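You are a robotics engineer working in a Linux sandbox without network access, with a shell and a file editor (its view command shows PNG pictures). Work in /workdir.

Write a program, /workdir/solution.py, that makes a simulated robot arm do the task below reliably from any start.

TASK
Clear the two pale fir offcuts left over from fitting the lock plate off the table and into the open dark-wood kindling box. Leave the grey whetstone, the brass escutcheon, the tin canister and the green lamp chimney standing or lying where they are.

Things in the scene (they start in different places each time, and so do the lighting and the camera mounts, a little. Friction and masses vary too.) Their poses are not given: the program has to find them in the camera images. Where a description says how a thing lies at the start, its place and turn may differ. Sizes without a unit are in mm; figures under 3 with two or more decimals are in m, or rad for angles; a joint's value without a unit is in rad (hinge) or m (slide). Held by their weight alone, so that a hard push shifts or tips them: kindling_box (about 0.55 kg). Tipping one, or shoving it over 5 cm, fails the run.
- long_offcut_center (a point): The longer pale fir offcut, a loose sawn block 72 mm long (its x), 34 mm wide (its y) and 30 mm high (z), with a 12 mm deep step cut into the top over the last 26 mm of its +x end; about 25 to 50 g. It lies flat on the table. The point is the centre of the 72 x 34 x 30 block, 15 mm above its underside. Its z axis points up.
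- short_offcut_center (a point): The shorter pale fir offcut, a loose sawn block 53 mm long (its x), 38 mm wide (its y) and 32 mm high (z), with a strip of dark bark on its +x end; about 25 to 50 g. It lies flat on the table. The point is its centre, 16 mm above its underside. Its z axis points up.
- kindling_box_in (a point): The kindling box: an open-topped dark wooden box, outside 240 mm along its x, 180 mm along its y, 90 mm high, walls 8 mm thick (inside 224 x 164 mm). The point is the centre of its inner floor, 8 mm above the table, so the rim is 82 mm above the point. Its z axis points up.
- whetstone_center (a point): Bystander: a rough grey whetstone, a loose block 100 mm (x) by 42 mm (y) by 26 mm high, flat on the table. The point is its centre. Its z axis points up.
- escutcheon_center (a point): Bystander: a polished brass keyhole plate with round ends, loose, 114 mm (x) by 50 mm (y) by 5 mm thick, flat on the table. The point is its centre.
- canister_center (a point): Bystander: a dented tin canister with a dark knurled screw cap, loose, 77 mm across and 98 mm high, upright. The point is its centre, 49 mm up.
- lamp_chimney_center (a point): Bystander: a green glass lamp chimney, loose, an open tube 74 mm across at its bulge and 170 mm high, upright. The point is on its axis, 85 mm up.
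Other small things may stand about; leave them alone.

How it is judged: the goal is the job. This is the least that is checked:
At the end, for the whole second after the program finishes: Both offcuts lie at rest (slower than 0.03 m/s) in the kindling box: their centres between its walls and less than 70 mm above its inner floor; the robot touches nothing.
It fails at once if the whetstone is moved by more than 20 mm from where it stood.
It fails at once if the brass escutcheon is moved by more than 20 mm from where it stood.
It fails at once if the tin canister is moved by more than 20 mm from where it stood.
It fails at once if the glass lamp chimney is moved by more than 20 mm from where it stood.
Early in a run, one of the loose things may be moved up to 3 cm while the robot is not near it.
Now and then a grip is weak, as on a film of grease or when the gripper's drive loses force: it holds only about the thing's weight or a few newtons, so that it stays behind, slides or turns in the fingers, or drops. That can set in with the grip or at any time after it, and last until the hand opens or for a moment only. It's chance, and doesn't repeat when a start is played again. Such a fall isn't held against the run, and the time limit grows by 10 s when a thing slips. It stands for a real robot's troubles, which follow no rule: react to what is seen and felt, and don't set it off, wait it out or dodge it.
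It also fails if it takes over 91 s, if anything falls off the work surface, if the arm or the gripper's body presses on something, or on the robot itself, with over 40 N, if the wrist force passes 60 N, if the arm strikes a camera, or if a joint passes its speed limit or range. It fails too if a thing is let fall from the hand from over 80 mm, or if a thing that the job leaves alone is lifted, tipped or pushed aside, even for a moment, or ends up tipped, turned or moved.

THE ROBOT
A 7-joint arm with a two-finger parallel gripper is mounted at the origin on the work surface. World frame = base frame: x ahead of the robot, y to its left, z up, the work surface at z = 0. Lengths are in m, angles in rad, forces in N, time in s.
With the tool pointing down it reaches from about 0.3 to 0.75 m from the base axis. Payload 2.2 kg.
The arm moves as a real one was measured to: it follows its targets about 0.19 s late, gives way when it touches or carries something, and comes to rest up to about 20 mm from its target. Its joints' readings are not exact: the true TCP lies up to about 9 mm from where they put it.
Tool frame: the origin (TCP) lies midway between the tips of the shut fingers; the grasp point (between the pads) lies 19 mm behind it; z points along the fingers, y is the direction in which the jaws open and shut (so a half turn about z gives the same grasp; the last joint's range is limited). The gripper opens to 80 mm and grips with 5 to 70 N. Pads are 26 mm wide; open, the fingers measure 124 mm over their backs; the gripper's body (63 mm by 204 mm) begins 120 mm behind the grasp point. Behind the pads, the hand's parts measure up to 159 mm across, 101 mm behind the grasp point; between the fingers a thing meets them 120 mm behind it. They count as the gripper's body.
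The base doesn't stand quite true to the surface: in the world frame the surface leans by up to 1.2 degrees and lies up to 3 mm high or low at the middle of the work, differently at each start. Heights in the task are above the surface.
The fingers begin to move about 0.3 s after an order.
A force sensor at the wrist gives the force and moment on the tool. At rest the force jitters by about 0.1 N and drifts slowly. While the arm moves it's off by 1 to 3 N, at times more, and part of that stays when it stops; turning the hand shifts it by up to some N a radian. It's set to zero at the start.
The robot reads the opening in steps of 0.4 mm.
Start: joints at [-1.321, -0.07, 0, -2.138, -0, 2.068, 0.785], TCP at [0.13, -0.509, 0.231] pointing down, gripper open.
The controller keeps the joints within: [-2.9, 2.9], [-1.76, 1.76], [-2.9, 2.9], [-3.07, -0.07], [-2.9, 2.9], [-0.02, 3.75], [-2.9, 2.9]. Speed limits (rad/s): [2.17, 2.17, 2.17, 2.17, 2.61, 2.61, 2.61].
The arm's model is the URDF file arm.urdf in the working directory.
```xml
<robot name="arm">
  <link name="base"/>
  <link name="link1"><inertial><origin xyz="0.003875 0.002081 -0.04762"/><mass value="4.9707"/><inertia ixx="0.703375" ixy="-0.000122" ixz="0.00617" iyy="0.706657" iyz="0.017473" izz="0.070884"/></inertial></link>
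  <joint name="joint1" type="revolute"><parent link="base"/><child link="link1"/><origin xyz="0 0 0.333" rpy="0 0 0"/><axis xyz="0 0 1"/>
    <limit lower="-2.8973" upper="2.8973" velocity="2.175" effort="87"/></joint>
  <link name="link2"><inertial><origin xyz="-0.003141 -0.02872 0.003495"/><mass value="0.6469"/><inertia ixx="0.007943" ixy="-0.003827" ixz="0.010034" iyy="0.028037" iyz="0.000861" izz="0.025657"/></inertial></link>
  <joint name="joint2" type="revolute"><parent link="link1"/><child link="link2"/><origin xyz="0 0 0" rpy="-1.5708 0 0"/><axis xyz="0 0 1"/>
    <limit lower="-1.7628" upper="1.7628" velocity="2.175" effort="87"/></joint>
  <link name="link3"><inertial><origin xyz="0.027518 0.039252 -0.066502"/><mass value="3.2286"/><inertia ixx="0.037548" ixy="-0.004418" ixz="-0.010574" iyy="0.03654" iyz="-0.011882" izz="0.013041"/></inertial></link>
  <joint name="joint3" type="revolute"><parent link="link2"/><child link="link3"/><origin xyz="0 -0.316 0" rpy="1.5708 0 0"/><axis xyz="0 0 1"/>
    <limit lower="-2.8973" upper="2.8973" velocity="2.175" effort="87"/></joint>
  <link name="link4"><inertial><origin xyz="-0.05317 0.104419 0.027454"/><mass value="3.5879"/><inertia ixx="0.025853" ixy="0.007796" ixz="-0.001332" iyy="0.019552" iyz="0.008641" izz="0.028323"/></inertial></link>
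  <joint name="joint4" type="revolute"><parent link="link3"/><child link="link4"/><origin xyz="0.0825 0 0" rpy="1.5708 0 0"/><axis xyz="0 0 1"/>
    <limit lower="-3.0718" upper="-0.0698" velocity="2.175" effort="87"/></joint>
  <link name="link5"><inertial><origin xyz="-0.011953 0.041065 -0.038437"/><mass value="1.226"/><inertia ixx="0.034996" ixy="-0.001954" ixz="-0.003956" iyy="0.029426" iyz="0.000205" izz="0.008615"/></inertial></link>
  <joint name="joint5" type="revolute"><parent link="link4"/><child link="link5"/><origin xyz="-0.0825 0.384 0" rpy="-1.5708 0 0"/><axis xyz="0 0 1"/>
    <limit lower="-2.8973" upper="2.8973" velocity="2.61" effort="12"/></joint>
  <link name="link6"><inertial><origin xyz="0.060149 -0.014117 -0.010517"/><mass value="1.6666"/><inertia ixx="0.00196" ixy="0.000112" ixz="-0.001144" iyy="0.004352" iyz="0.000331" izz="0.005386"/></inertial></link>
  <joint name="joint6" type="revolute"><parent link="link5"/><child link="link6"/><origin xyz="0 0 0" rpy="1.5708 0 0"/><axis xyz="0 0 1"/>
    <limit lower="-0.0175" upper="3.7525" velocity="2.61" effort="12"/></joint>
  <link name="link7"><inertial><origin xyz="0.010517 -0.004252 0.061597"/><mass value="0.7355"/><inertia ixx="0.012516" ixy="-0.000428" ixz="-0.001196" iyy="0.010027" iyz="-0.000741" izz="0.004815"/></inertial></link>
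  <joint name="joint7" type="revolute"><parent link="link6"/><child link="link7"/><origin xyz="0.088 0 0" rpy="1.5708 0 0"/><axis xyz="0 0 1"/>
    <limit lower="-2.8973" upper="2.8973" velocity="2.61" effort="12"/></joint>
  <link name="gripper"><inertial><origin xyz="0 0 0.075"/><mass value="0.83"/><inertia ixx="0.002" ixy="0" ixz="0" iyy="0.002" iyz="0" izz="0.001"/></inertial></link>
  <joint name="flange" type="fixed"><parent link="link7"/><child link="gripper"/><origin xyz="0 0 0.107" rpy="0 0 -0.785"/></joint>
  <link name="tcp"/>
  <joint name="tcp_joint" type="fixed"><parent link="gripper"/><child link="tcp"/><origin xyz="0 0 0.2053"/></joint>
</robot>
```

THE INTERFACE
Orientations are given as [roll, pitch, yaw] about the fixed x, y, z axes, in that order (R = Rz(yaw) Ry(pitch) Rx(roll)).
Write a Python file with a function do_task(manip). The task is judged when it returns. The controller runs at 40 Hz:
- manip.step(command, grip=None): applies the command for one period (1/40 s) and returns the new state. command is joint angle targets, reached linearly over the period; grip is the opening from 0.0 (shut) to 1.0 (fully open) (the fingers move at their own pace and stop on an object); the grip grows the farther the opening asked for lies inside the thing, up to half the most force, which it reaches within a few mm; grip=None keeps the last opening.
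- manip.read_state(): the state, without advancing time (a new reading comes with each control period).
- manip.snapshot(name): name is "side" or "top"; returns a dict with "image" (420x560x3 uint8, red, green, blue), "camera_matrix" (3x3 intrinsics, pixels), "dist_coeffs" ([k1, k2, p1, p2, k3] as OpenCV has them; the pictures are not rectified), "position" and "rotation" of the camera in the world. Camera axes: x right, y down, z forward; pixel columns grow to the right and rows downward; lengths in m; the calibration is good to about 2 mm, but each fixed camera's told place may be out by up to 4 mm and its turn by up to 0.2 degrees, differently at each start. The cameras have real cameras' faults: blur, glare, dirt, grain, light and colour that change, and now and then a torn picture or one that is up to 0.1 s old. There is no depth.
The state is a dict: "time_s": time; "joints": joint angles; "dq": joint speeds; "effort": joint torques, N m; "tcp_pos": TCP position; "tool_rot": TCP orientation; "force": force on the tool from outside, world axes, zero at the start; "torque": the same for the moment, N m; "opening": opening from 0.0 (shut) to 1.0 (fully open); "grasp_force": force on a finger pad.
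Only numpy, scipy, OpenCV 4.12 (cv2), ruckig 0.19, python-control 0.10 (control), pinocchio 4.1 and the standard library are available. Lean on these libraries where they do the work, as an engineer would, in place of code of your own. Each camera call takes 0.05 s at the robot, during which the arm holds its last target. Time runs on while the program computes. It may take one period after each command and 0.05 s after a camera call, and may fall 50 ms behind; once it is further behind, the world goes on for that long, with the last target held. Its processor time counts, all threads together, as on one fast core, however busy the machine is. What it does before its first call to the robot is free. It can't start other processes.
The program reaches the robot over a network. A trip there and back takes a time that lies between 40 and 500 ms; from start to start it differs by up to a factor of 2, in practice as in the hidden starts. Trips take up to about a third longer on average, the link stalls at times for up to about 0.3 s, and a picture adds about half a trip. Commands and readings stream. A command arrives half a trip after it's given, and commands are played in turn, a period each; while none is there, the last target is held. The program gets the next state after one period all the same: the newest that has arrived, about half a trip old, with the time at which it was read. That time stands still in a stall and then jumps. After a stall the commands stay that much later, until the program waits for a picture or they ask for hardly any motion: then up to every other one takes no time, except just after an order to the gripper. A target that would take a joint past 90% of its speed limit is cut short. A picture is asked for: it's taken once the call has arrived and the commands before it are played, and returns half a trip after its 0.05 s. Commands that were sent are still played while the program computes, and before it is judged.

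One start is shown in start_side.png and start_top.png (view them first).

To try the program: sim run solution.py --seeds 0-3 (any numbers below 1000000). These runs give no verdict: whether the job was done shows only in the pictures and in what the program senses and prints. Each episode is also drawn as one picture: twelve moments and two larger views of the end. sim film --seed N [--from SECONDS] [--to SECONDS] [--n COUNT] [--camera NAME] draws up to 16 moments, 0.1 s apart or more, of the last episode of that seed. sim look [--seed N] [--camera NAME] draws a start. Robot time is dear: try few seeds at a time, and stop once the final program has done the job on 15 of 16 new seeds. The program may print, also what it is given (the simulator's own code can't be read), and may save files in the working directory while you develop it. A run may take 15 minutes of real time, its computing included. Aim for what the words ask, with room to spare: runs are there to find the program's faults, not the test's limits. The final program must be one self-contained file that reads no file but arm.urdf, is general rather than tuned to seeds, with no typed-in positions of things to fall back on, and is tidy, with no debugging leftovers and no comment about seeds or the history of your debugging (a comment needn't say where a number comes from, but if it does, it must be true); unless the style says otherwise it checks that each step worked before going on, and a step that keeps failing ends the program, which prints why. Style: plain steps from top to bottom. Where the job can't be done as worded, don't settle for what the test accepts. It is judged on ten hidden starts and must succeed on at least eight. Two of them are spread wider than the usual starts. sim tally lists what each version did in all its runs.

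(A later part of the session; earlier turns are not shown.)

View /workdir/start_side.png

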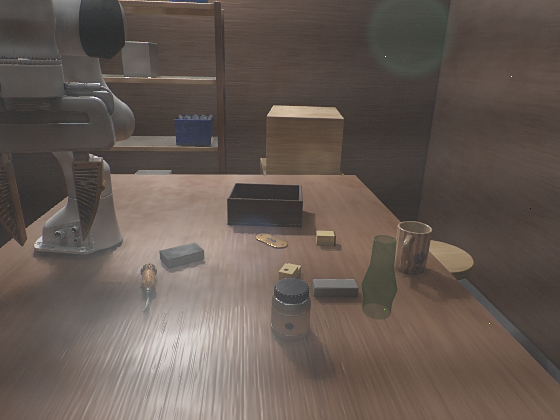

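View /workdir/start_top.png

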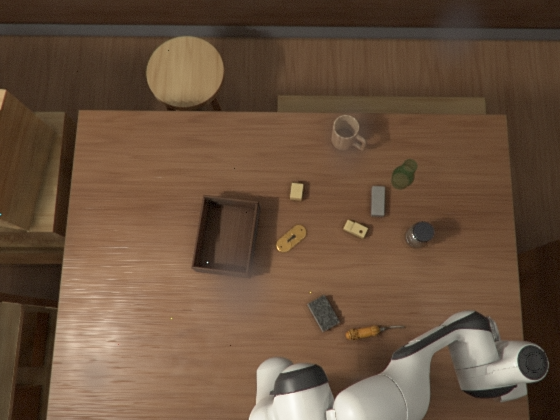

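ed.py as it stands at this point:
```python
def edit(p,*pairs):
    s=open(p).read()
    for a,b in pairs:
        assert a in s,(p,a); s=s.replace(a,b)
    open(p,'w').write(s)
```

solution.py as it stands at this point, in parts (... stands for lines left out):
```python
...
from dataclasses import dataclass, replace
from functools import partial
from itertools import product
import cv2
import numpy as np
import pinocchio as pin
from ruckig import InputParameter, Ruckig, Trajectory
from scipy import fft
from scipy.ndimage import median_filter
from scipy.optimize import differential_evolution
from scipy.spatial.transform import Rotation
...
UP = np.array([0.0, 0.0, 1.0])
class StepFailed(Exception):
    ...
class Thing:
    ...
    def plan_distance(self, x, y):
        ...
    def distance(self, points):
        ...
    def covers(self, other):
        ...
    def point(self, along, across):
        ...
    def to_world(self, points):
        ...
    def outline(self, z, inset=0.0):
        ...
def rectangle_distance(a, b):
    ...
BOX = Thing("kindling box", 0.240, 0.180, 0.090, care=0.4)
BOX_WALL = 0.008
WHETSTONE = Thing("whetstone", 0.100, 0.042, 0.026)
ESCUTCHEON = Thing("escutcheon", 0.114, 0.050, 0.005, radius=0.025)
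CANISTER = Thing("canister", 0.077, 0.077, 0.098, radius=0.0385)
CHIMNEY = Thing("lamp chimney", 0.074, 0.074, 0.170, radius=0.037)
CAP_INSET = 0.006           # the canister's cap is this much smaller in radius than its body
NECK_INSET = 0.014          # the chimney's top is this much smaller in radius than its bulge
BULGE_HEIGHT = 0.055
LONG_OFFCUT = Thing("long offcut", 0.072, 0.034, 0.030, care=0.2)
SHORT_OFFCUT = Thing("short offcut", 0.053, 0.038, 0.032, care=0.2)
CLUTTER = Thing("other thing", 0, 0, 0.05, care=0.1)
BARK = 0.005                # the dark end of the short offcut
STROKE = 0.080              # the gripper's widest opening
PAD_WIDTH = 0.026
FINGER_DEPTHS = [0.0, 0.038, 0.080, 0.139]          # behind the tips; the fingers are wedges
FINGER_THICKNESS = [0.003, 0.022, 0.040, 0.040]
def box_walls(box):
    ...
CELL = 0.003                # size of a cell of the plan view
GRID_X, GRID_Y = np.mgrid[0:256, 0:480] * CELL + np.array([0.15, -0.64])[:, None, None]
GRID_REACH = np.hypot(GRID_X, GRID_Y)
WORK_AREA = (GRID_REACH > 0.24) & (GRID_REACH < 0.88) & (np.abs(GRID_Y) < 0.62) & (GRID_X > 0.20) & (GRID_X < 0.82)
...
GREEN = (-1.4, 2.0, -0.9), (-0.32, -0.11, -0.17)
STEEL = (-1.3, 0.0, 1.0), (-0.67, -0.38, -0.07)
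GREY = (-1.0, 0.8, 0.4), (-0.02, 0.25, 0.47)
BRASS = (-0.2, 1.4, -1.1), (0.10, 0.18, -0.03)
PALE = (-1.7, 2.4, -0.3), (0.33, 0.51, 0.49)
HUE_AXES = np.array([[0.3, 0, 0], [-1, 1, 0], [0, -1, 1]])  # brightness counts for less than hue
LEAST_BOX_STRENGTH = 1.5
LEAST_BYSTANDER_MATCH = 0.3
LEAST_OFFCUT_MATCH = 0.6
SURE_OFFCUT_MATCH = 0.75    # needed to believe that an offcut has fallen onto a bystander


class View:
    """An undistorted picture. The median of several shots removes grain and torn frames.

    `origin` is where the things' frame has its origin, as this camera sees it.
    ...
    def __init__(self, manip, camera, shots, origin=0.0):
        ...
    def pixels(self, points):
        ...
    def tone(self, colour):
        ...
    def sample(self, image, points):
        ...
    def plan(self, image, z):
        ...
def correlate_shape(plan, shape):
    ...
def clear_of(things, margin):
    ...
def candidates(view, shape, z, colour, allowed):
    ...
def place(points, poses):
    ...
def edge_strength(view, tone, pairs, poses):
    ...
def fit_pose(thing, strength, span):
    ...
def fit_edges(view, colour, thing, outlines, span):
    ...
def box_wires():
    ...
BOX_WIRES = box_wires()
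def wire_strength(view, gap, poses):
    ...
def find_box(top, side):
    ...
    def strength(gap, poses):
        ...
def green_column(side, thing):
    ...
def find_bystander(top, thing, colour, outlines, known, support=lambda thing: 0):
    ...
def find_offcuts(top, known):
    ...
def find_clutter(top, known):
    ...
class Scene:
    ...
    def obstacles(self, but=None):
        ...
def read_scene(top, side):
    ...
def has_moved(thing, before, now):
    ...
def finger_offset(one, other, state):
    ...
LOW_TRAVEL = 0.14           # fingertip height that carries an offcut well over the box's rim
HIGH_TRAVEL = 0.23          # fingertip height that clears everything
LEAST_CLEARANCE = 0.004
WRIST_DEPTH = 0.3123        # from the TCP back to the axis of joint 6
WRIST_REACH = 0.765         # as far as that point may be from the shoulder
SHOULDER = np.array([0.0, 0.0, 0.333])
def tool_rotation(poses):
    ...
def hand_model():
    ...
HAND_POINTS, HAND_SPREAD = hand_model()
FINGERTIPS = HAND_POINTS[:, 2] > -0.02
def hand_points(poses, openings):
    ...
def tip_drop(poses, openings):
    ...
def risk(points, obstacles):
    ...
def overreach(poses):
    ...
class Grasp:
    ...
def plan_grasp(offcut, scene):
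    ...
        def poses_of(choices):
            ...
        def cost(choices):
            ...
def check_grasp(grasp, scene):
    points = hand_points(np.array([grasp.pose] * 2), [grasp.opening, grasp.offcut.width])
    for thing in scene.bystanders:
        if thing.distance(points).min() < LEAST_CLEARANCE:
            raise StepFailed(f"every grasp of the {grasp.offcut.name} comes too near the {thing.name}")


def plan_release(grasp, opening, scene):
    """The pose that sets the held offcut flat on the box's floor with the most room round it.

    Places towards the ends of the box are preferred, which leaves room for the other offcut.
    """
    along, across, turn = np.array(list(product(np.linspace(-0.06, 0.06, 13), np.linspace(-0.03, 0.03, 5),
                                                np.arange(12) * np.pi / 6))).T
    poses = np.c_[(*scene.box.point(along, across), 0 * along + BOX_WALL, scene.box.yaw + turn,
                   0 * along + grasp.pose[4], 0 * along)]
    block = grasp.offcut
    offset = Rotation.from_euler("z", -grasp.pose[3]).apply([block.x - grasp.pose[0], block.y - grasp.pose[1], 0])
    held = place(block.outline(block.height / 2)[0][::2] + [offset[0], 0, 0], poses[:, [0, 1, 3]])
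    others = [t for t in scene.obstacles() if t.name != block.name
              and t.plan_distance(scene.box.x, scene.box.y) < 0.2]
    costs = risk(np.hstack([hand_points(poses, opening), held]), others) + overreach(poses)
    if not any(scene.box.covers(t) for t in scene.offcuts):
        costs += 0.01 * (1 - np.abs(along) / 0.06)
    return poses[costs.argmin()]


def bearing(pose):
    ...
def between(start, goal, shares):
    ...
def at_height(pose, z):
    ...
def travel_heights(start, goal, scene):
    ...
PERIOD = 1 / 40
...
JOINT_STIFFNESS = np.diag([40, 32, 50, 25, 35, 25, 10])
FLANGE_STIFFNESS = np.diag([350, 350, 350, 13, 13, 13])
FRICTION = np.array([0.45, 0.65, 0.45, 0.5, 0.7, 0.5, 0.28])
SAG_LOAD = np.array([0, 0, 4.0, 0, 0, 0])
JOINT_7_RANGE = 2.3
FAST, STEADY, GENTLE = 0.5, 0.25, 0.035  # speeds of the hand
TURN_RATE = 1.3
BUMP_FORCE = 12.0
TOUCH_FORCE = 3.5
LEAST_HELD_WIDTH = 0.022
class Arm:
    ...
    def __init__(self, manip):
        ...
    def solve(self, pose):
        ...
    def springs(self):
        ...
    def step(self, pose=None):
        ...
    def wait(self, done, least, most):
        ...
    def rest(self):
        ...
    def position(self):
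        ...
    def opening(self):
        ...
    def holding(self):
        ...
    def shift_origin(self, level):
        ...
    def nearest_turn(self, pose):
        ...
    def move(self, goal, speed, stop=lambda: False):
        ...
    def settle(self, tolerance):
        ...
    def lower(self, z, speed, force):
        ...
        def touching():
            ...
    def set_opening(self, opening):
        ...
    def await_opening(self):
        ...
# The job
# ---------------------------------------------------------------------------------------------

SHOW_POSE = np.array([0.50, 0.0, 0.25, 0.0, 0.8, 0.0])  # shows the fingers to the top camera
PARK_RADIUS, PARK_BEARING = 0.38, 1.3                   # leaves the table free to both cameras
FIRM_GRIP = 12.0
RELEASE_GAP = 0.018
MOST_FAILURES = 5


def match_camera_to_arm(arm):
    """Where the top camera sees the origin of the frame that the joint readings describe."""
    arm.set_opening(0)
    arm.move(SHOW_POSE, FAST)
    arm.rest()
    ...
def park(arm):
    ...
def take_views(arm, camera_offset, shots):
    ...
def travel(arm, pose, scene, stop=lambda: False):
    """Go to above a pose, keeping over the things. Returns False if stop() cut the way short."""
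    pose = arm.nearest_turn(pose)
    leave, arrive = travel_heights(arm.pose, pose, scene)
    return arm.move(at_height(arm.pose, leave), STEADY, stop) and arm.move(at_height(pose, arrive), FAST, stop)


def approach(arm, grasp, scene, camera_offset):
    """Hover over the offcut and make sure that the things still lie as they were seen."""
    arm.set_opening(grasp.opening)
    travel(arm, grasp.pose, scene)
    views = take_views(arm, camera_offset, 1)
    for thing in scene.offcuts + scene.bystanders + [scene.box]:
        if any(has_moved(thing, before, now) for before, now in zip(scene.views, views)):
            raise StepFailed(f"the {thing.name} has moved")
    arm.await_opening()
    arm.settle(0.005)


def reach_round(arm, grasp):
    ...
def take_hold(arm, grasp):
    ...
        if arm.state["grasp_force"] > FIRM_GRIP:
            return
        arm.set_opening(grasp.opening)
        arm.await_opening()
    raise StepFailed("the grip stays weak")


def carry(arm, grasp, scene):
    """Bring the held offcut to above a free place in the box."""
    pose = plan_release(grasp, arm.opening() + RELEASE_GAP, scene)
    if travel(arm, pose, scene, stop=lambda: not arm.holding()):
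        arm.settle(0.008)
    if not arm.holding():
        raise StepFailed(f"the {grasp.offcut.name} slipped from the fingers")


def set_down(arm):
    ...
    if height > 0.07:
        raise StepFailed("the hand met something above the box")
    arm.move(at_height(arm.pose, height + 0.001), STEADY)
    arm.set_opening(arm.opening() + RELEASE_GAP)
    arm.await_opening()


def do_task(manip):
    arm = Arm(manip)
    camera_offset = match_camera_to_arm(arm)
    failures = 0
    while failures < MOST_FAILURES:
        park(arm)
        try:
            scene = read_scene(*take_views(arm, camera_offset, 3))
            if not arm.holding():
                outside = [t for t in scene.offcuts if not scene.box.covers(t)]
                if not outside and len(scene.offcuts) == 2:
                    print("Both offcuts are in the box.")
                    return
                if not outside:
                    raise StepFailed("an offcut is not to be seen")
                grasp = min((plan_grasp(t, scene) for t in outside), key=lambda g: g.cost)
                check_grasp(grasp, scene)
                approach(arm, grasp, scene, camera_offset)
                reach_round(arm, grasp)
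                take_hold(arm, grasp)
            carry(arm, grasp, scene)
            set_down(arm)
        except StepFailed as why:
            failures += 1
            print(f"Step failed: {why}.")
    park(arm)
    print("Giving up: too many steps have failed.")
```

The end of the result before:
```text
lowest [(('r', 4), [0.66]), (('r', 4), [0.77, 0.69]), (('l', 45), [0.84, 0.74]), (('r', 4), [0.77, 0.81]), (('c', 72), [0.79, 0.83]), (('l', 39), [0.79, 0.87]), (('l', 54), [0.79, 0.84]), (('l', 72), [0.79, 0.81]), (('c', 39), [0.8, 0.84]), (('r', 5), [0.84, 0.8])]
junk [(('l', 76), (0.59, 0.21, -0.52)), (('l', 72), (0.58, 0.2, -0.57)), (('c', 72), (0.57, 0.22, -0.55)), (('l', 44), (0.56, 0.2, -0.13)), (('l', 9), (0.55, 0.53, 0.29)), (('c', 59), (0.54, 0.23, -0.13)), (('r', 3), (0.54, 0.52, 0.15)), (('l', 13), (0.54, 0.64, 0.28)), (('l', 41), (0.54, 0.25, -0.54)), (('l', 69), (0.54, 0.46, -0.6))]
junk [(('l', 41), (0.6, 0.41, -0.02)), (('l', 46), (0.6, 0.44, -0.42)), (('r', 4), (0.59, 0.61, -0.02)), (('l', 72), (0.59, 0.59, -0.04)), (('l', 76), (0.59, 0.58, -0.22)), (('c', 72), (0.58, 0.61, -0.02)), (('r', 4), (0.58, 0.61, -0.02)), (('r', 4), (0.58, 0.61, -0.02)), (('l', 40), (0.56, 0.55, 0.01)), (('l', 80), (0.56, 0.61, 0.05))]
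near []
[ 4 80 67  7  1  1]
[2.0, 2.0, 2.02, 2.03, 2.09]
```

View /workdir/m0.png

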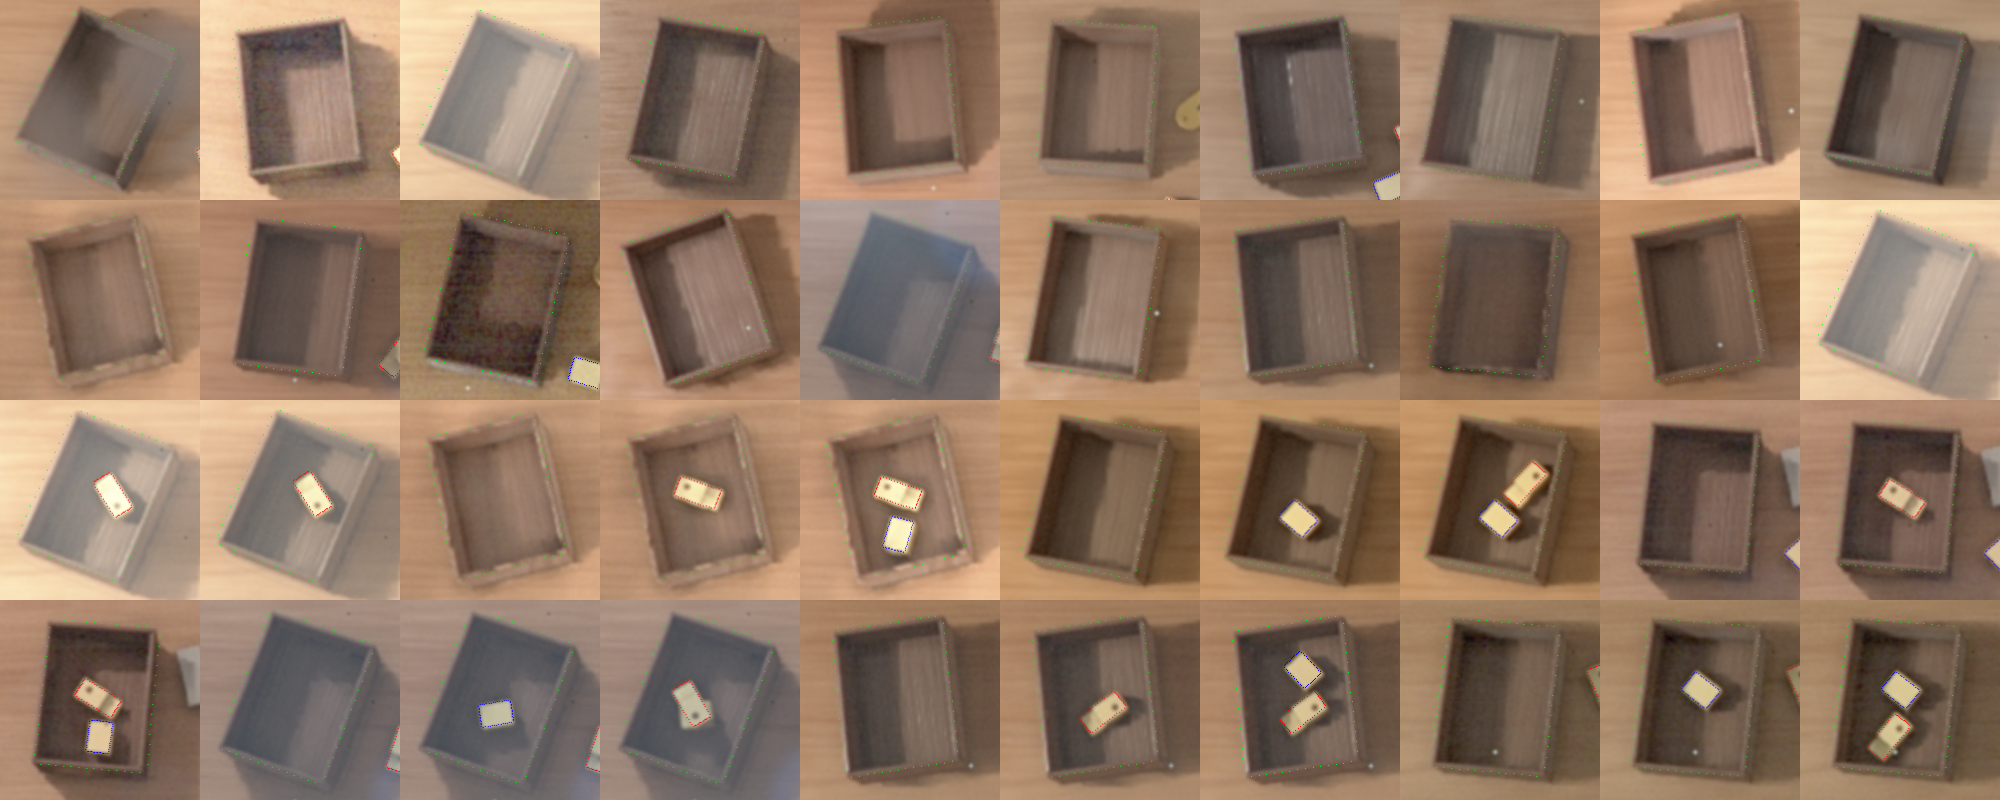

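```bash
cd /workdir; python - <<'E'
from ed import edit
edit('src/c_vision.py',("LEAST_OFFCUT_MATCH = 0.6\n","LEAST_OFFCUT_MATCH = 0.63\n"),("# needed to believe that an offcut has fallen onto a bystander","# needed to believe in an offcut at an unlikely place"))
edit('src/d_plan.py',("def plan_release(grasp, opening, scene):","def plan_release(grasp, opening, scene, released):"),
("for t in scene.obstacles() if t.name != block.name\n              and t.plan_distance","for t in scene.obstacles() + released\n              if t.name != block.name and t.plan_distance"),
("for t in scene.offcuts):\n        costs","for t in scene.offcuts + released):\n        costs"))
s=open('src/f_task.py').read(); s=s[:s.index('def do_task')]+'''def offcuts_to_fetch(scene, released):
    """The offcuts outside the box. One that was let go in the box may be hidden by a wall or by the other."""
    names = {t.name for t in released}
    inside = names | {t.name for t in scene.offcuts if scene.box.covers(t)}
    outside = [t for t in scene.offcuts
               if not scene.box.covers(t) and (t.name not in names or t.match > SURE_OFFCUT_MATCH)]
    if not outside and len(inside) < 2:
        raise StepFailed("an offcut is not to be seen")
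    return outside


def do_task(manip):
    arm = Arm(manip)
    camera_offset = match_camera_to_arm(arm)
    released, failures = [], []
    while len(failures) < MOST_FAILURES and all(failures.count(why) < MOST_REPEATS for why in failures):
        park(arm)
        try:
            scene = read_scene(*take_views(arm, camera_offset, 3))
            if not arm.holding():
                outside = offcuts_to_fetch(scene, released)
                if not outside:
                    print(f"Both offcuts are in the box ({len(scene.offcuts)} in sight).")
                    return
                grasp = choose_grasp(arm, outside, scene)
                approach(arm, grasp, scene, camera_offset)
                reach_round(arm, grasp)
                take_hold(arm, grasp)
            carry(arm, grasp, scene, released)
            set_down(arm)
            released.append(replace(grasp.offcut, x=arm.pose[0], y=arm.pose[1], yaw=arm.pose[3]))
        except StepFailed as why:
            failures.append(str(why))
            print(f"Step failed: {why}.")
    park(arm)
    print(f"Giving up: {failures[-1]}.")
'''
open('src/f_task.py','w').write(s)
edit('src/f_task.py',("MOST_FAILURES = 5\n","MOST_FAILURES = 6\nMOST_REPEATS = 3            # of one and the same failure\n"),
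("def carry(arm, grasp, scene):","def carry(arm, grasp, scene, released):"),("RELEASE_GAP, scene)","RELEASE_GAP, scene, released)"),
("def approach(",'''def choose_grasp(arm, offcuts, scene):
    """The safest grasp of any of the offcuts; taking one away can only make room for the other."""
    grasp = min((plan_grasp(t, scene) for t in offcuts), key=lambda g: g.cost)
    check_grasp(grasp, scene)
    return replace(grasp, pose=arm.nearest_turn(grasp.pose))


def approach('''))
edit('vt.py',("+.016,sc)","+.016,sc,[])"))
E
cat src/*.py > solution.py; time sim run dev.py --seeds 200-205
```

```text
seed 200: ran (54.82 s, 2.93 s of it while the program computed)
  peaks (forces smoothed over 0.04 s; joint_speed as a share of its limit): {'wrist_N': 12.18, 'joint_speed': 0.52}
  printed:
      5.1 finger_offset (array([-7.5, -6. ,  0. ]), np.float64(0.91))
      9.2 read_scene kindli(496,398,164|2.60) long o(515,40,32|0.96) short (616,-114,124|0.89) whetst(435,-244,121|0.92) canist(512,-427,0|0.88) escutc(608,-275,47|0.73) lamp c(644,-436,0|0.69)
      9.2 check_grasp long offcut [0.515 0.04  0.    0.558 0.    0.   ] open 0.080 cost 0.004
     12.5 approach err [ 0.7 -3.1  0.9]
     17.6 reach_round floor 4.9 err [2.1 1.1 2.4] F [-0.  -0.1 -0. ]
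     18.9 take_hold 32.0 35N
     21.7 carry [0.467 0.406 0.14  0.461 0.    0.   ] err [-4.   3.8  3.6] 32.0 35N
     25.6 set_down at [464.7 410.9  14.7] F [ 0.1 -0.  -0.2]
     29.8 read_scene kindli(495,396,165|2.61) long o(464,408,25|0.88) short (615,-114,124|0.89) whetst(434,-244,121|0.92) canist(511,-426,0|0.89) escutc(607,-274,48|0.74) lamp c(643,-434,0|0.70)
     29.8 check_grasp short offcut [ 0.615 -0.114  0.     2.159  0.     0.   ] open 0.080 cost 0.006
     34.1 approach err [-0.2 -1.3  1.9]
     39.2 reach_round floor 7.5 err [2.  0.9 1.9] F [-0.2  0.2 -0.4]
     40.3 take_hold 35.8 35N
     44.9 carry [ 0.553  0.381  0.14  -0.289  0.     0.   ] err [-2.8  1.2  3.9] 35.8 35N
     48.8 set_down at [552.3 383.1  15.4] F [-0.3  0.3 -0. ]
     53.4 read_scene kindli(492,396,165|2.60) long o(463,408,24|0.89) short (549,383,160|0.90) whetst(434,-243,121|0.92) canist(510,-425,0|0.88) escutc(606,-274,46|0.74) lamp c(641,-434,0|0.70)
    Both offcuts are in the box (2 in sight).
    log 9
seed 201: ran (58.83 s, 2.48 s of it while the program computed)
  peaks (forces smoothed over 0.04 s; joint_speed as a share of its limit): {'wrist_N': 15.31, 'joint_speed': 0.57}
  printed:
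      5.5 finger_offset (array([-4.5,  1.5,  0. ]), np.float64(0.95))
     10.0 read_scene kindli(589,383,4|2.52) long o(581,-210,68|0.91) short (425,17,153|0.90) whetst(452,-282,149|0.92) canist(429,-452,0|0.91) escutc(578,6,163|0.84) lamp c(661,-395,0|0.70)
     10.0 check_grasp long offcut [ 0.581 -0.21   0.     1.186  0.     0.   ] open 0.080 cost 0.004
     14.1 approach err [-0.7 -2.   1.8]
     20.3 reach_round floor 0.7 err [-2.4  1.6 -2. ] F [ 0.  -0.4  0.3]
     21.8 take_hold 32.0 35N
     25.1 carry [0.559 0.381 0.14  0.861 0.    0.   ] err [-4.4 -2.  -0.3] 32.0 35N
     29.0 set_down at [557.2 379.1  18.7] F [-0.2 -0.2  0.1]
     33.9 read_scene kindli(589,382,4|2.50) long o(558,378,48|0.87) short (425,17,152|0.90) whetst(452,-282,149|0.92) canist(429,-453,0|0.90) escutc(578,6,164|0.84) lamp c(661,-395,0|0.70)
     33.9 check_grasp short offcut [0.425 0.017 0.    2.657 0.    0.   ] open 0.080 cost 0.006
     38.3 approach err [ 0.2 -1.8  1.3]
     43.5 reach_round floor -0.6 err [2.5 2.  1.6] F [-0.2  0.1  0.4]
     44.7 take_hold 35.8 35N
     48.2 carry [0.621 0.354 0.14  1.861 0.    0.   ] err [-2.9  4.5  3.9] 35.8 35N
     52.2 set_down at [620.5 360.1  22.6] F [ 0.  -0.1  0. ]
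     57.4 read_scene kindli(589,383,4|2.55) long o(558,378,48|0.86) short (623,359,106|0.87) whetst(452,-282,149|0.92) canist(429,-453,0|0.91) escutc(578,6,163|0.84) lamp c(661,-395,0|0.70)
    Both offcuts are in the box (2 in sight).
    log 10
seed 202: ran (52.25 s, 2.51 s of it while the program computed)
  peaks (forces smoothed over 0.04 s; joint_speed as a share of its limit): {'wrist_N': 15.62, 'joint_speed': 0.59}
  printed:
      5.4 finger_offset (array([-3.,  0.,  0.]), np.float64(0.56))
      9.2 read_scene kindli(402,175,8|2.89) long o(528,-1,73|0.90) short (530,-81,16|0.89) whetst(595,-243,-2|0.90) canist(506,-447,0|0.88) escutc(423,-233,22|0.67) lamp c(700,-447,0|0.65)
      9.4 check_grasp long offcut [ 5.280e-01 -1.000e-03  0.000e+00  1.274e+00  0.000e+00  0.000e+00] open 0.080 cost 0.004
     12.9 approach err [ 0.6 -2.8  1.1]
     17.8 reach_round floor 1.2 err [2.  0.8 1.5] F [-0.1 -0.5 -0.3]
     19.0 take_hold 32.0 35N
     21.8 carry [0.372 0.171 0.14  0.947 0.    0.   ] err [0.4 2.1 3.1] 32.0 35N
     25.9 set_down at [371.8 174.5  15.8] F [ 0.1 -0.5 -0.3]
     30.3 read_scene kindli(402,175,8|2.88) long o(370,172,56|0.89) short (530,-82,16|0.90) whetst(595,-242,-2|0.91) canist(505,-446,0|0.88) escutc(422,-233,22|0.72) lamp c(700,-448,0|0.69)
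     30.3 check_grasp short offcut [ 0.53  -0.082  0.     0.275  0.     0.   ] open 0.080 cost 0.006
     33.9 approach err [ 0. -2.  1.]
     38.5 reach_round floor 1.0 err [ 0.8 -1.9 -0.7] F [-0.4 -0.4 -0. ]
     39.7 take_hold 36.2 35N
     42.3 carry [0.461 0.184 0.14  0.197 0.    0.   ] err [0.5 3.4 0.7] 36.2 35N
     46.3 set_down at [460.7 186.8  11.9] F [-0.1 -0.5  0. ]
     50.8 read_scene kindli(394,181,9|2.86) long o(370,172,57|0.89) short (462,186,11|0.83) whetst(595,-242,-2|0.91) canist(506,-447,0|0.87) escutc(423,-232,22|0.71) lamp c(700,-446,0|0.70)
    Both offcuts are in the box (2 in sight).
    log 7
seed 203: ran (54.72 s, 2.56 s of it while the program computed)
  peaks (forces smoothed over 0.04 s; joint_speed as a share of its limit): {'wrist_N': 10.42, 'joint_speed': 0.52}
  printed:
      5.2 finger_offset (array([-10.5,   7.5,   0. ]), np.float64(0.64))
      9.1 read_scene kindli(616,293,168|2.61) long o(544,-106,23|0.89) short (700,-203,79|0.88) whetst(449,44,76|0.93) canist(548,-468,0|0.90) escutc(640,-6,27|0.73) lamp c(628,-415,0|0.71)
      9.1 check_grasp long offcut [ 0.544 -0.106  0.     0.409  0.     0.   ] open 0.080 cost 0.004
     12.9 approach err [-0.1 -2.9  1.2]
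     18.1 reach_round floor 7.1 err [2.3 0.2 1.9] F [ 0.5 -0.   0.1]
     19.2 take_hold 32.0 35N
     22.2 carry [0.645 0.287 0.14  0.73  0.    0.   ] err [-3.3  4.3  3.4] 32.0 35N
     26.4 set_down at [644.2 292.3  13.8] F [0.8 0.1 0.2]
     31.3 read_scene kindli(614,292,168|2.59) long o(642,289,40|0.86) short (698,-202,79|0.87) whetst(448,44,75|0.93) canist(547,-466,0|0.90) escutc(638,-6,26|0.73) lamp c(627,-413,0|0.71)
     31.3 check_grasp short offcut [ 0.698 -0.202  0.     1.387  0.     0.   ] open 0.080 cost 0.006
     35.3 approach err [-1.4 -1.1  2.5]
     40.6 reach_round floor 10.2 err [-1.   0.7  0. ] F [0.9 0.5 0.3]
     41.8 take_hold 36.2 35N
     44.9 carry [0.565 0.302 0.14  2.479 0.    0.   ] err [0.2 0.5 0.4] 36.2 35N
     49.0 set_down at [564.3 301.5   5.8] F [ 0.4  0.7 -0.1]
     53.3 read_scene kindli(613,292,168|2.57) long o(641,288,40|0.87) short (569,299,139|0.87) whetst(448,44,75|0.93) canist(546,-465,0|0.89) escutc(636,-6,26|0.74) lamp c(626,-412,0|0.71)
    Both offcuts are in the box (2 in sight).
    log 8
seed 204: ran (53.16 s, 2.27 s of it while the program computed)
  peaks (forces smoothed over 0.04 s; joint_speed as a share of its limit): {'wrist_N': 13.57, 'joint_speed': 0.58}
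  printed:
      5.1 finger_offset (array([-1.5, -3. ,  0. ]), np.float64(0.94))
      9.2 read_scene kindli(571,280,167|2.48) long o(456,53,17|0.95) short (348,-241,13|0.91) whetst(653,-9,129|0.88) canist(515,-448,0|0.89) escutc(636,-260,118|0.75) lamp c(672,-400,0|0.72)
      9.2 check_grasp long offcut [0.456 0.053 0.    0.305 0.    0.   ] open 0.080 cost 0.004
     12.6 approach err [ 0.6 -3.1  0.7]
     17.4 reach_round floor 5.4 err [1.9 1.9 1.4] F [ 0.3 -0.1 -0.1]
     18.6 take_hold 32.0 35N
     21.4 carry [0.6   0.273 0.14  0.741 0.    0.   ] err [-2.3  5.6  2.9] 32.0 35N
     25.3 set_down at [599.4 279.7  18.1] F [-0.2 -0.1 -0.3]
     30.1 read_scene kindli(575,278,167|2.56) long o(598,279,42|0.76) short (348,-240,14|0.90) whetst(651,-9,129|0.88) canist(514,-446,0|0.90) escutc(636,-260,117|0.78) lamp c(672,-398,0|0.71)
     30.1 check_grasp short offcut [ 0.348 -0.24   0.     0.236  0.     0.   ] open 0.080 cost 0.006
     33.9 approach err [ 0.2 -1.4  1.3]
     38.9 reach_round floor 2.4 err [ 1.9 -1.9  1.5] F [ 0.1 -0.   0.1]
     40.1 take_hold 35.8 35N
     43.5 carry [ 0.517  0.291  0.14  -0.265  0.     0.   ] err [-1.8  3.4  2.7] 35.8 35N
     47.2 set_down at [516.8 295.1  20.2] F [0.  0.2 0.1]
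     51.7 read_scene kindli(576,278,167|2.54) long o(600,280,42|0.78) short (516,297,164|0.86) whetst(652,-9,129|0.88) canist(514,-447,0|0.89) escutc(636,-260,118|0.78) lamp c(673,-399,0|0.70)
    Both offcuts are in the box (2 in sight).
    log 11
seed 205: ran (59.59 s, 2.88 s of it while the program computed)
  peaks (forces smoothed over 0.04 s; joint_speed as a share of its limit): {'wrist_N': 13.76, 'joint_speed': 0.58}
  printed:
      5.7 finger_offset (array([-4.5,  1.5,  0. ]), np.float64(0.95))
      9.8 read_scene kindli(580,395,166|2.18) long o(659,-106,50|0.90) short (355,-279,133|0.88) whetst(490,39,72|0.91) canist(454,-419,0|0.93) escutc(620,-22,43|0.77) lamp c(677,-375,0|0.70)
     10.0 check_grasp short offcut [ 0.355 -0.279  0.     2.317  0.     0.   ] open 0.080 cost 0.006
     14.7 approach err [-1.  -1.1  1.4]
     19.9 reach_round floor 0.9 err [2.9 0.  1.2] F [ 0.  -0.   0.4]
     21.2 take_hold 35.8 35N
     25.0 carry [0.6   0.39  0.14  1.883 0.    0.   ] err [-2.9  3.4  3.3] 35.8 35N
     28.9 set_down at [598.9 394.8  20.4] F [ 0.   0.2 -0.1]
     34.0 read_scene kindli(580,394,166|2.25) long o(658,-106,49|0.89) short (604,395,106|0.85) whetst(490,39,73|0.91) canist(453,-419,0|0.92) escutc(620,-21,42|0.77) lamp c(677,-374,0|0.70)
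     34.1 check_grasp long offcut [ 0.657 -0.107  0.     0.864 -0.02  -0.   ] open 0.067 cost 0.029
     38.1 approach err [-0.6 -1.6  2.1]
     43.9 reach_round floor 5.2 err [-2.5  0.2 -1.4] F [-0.   0.2  0.2]
     45.0 take_hold 32.0 35N
     49.0 carry [ 0.522  0.409  0.14  -0.617 -0.02  -0.   ] err [-1.2 -0.  -1.6] 32.0 35N
     53.3 set_down at [520.  406.6  11.4] F [0.1 0.1 0.1]
     58.1 read_scene kindli(578,393,166|2.26) long o(522,407,145|0.92) short (602,394,107|0.85) whetst(490,39,73|0.92) canist(453,-418,0|0.91) escutc(618,-21,43|0.78) lamp c(676,-374,0|0.70)
    Both offcuts are in the box (2 in sight).
    log 12
seed 200 drawn, picture: /workdir/pics/film_33_200.png
seed 201 drawn, picture: /workdir/pics/film_33_201.png
seed 202 drawn, picture: /workdir/pics/film_33_202.png
seed 203 drawn, picture: /workdir/pics/film_33_203.png
seed 204 drawn, picture: /workdir/pics/film_33_204.png
seed 205 drawn, picture: /workdir/pics/film_33_205.png
6 run

real	4m14.620s
user	0m0.037s
sys	0m0.005s
```

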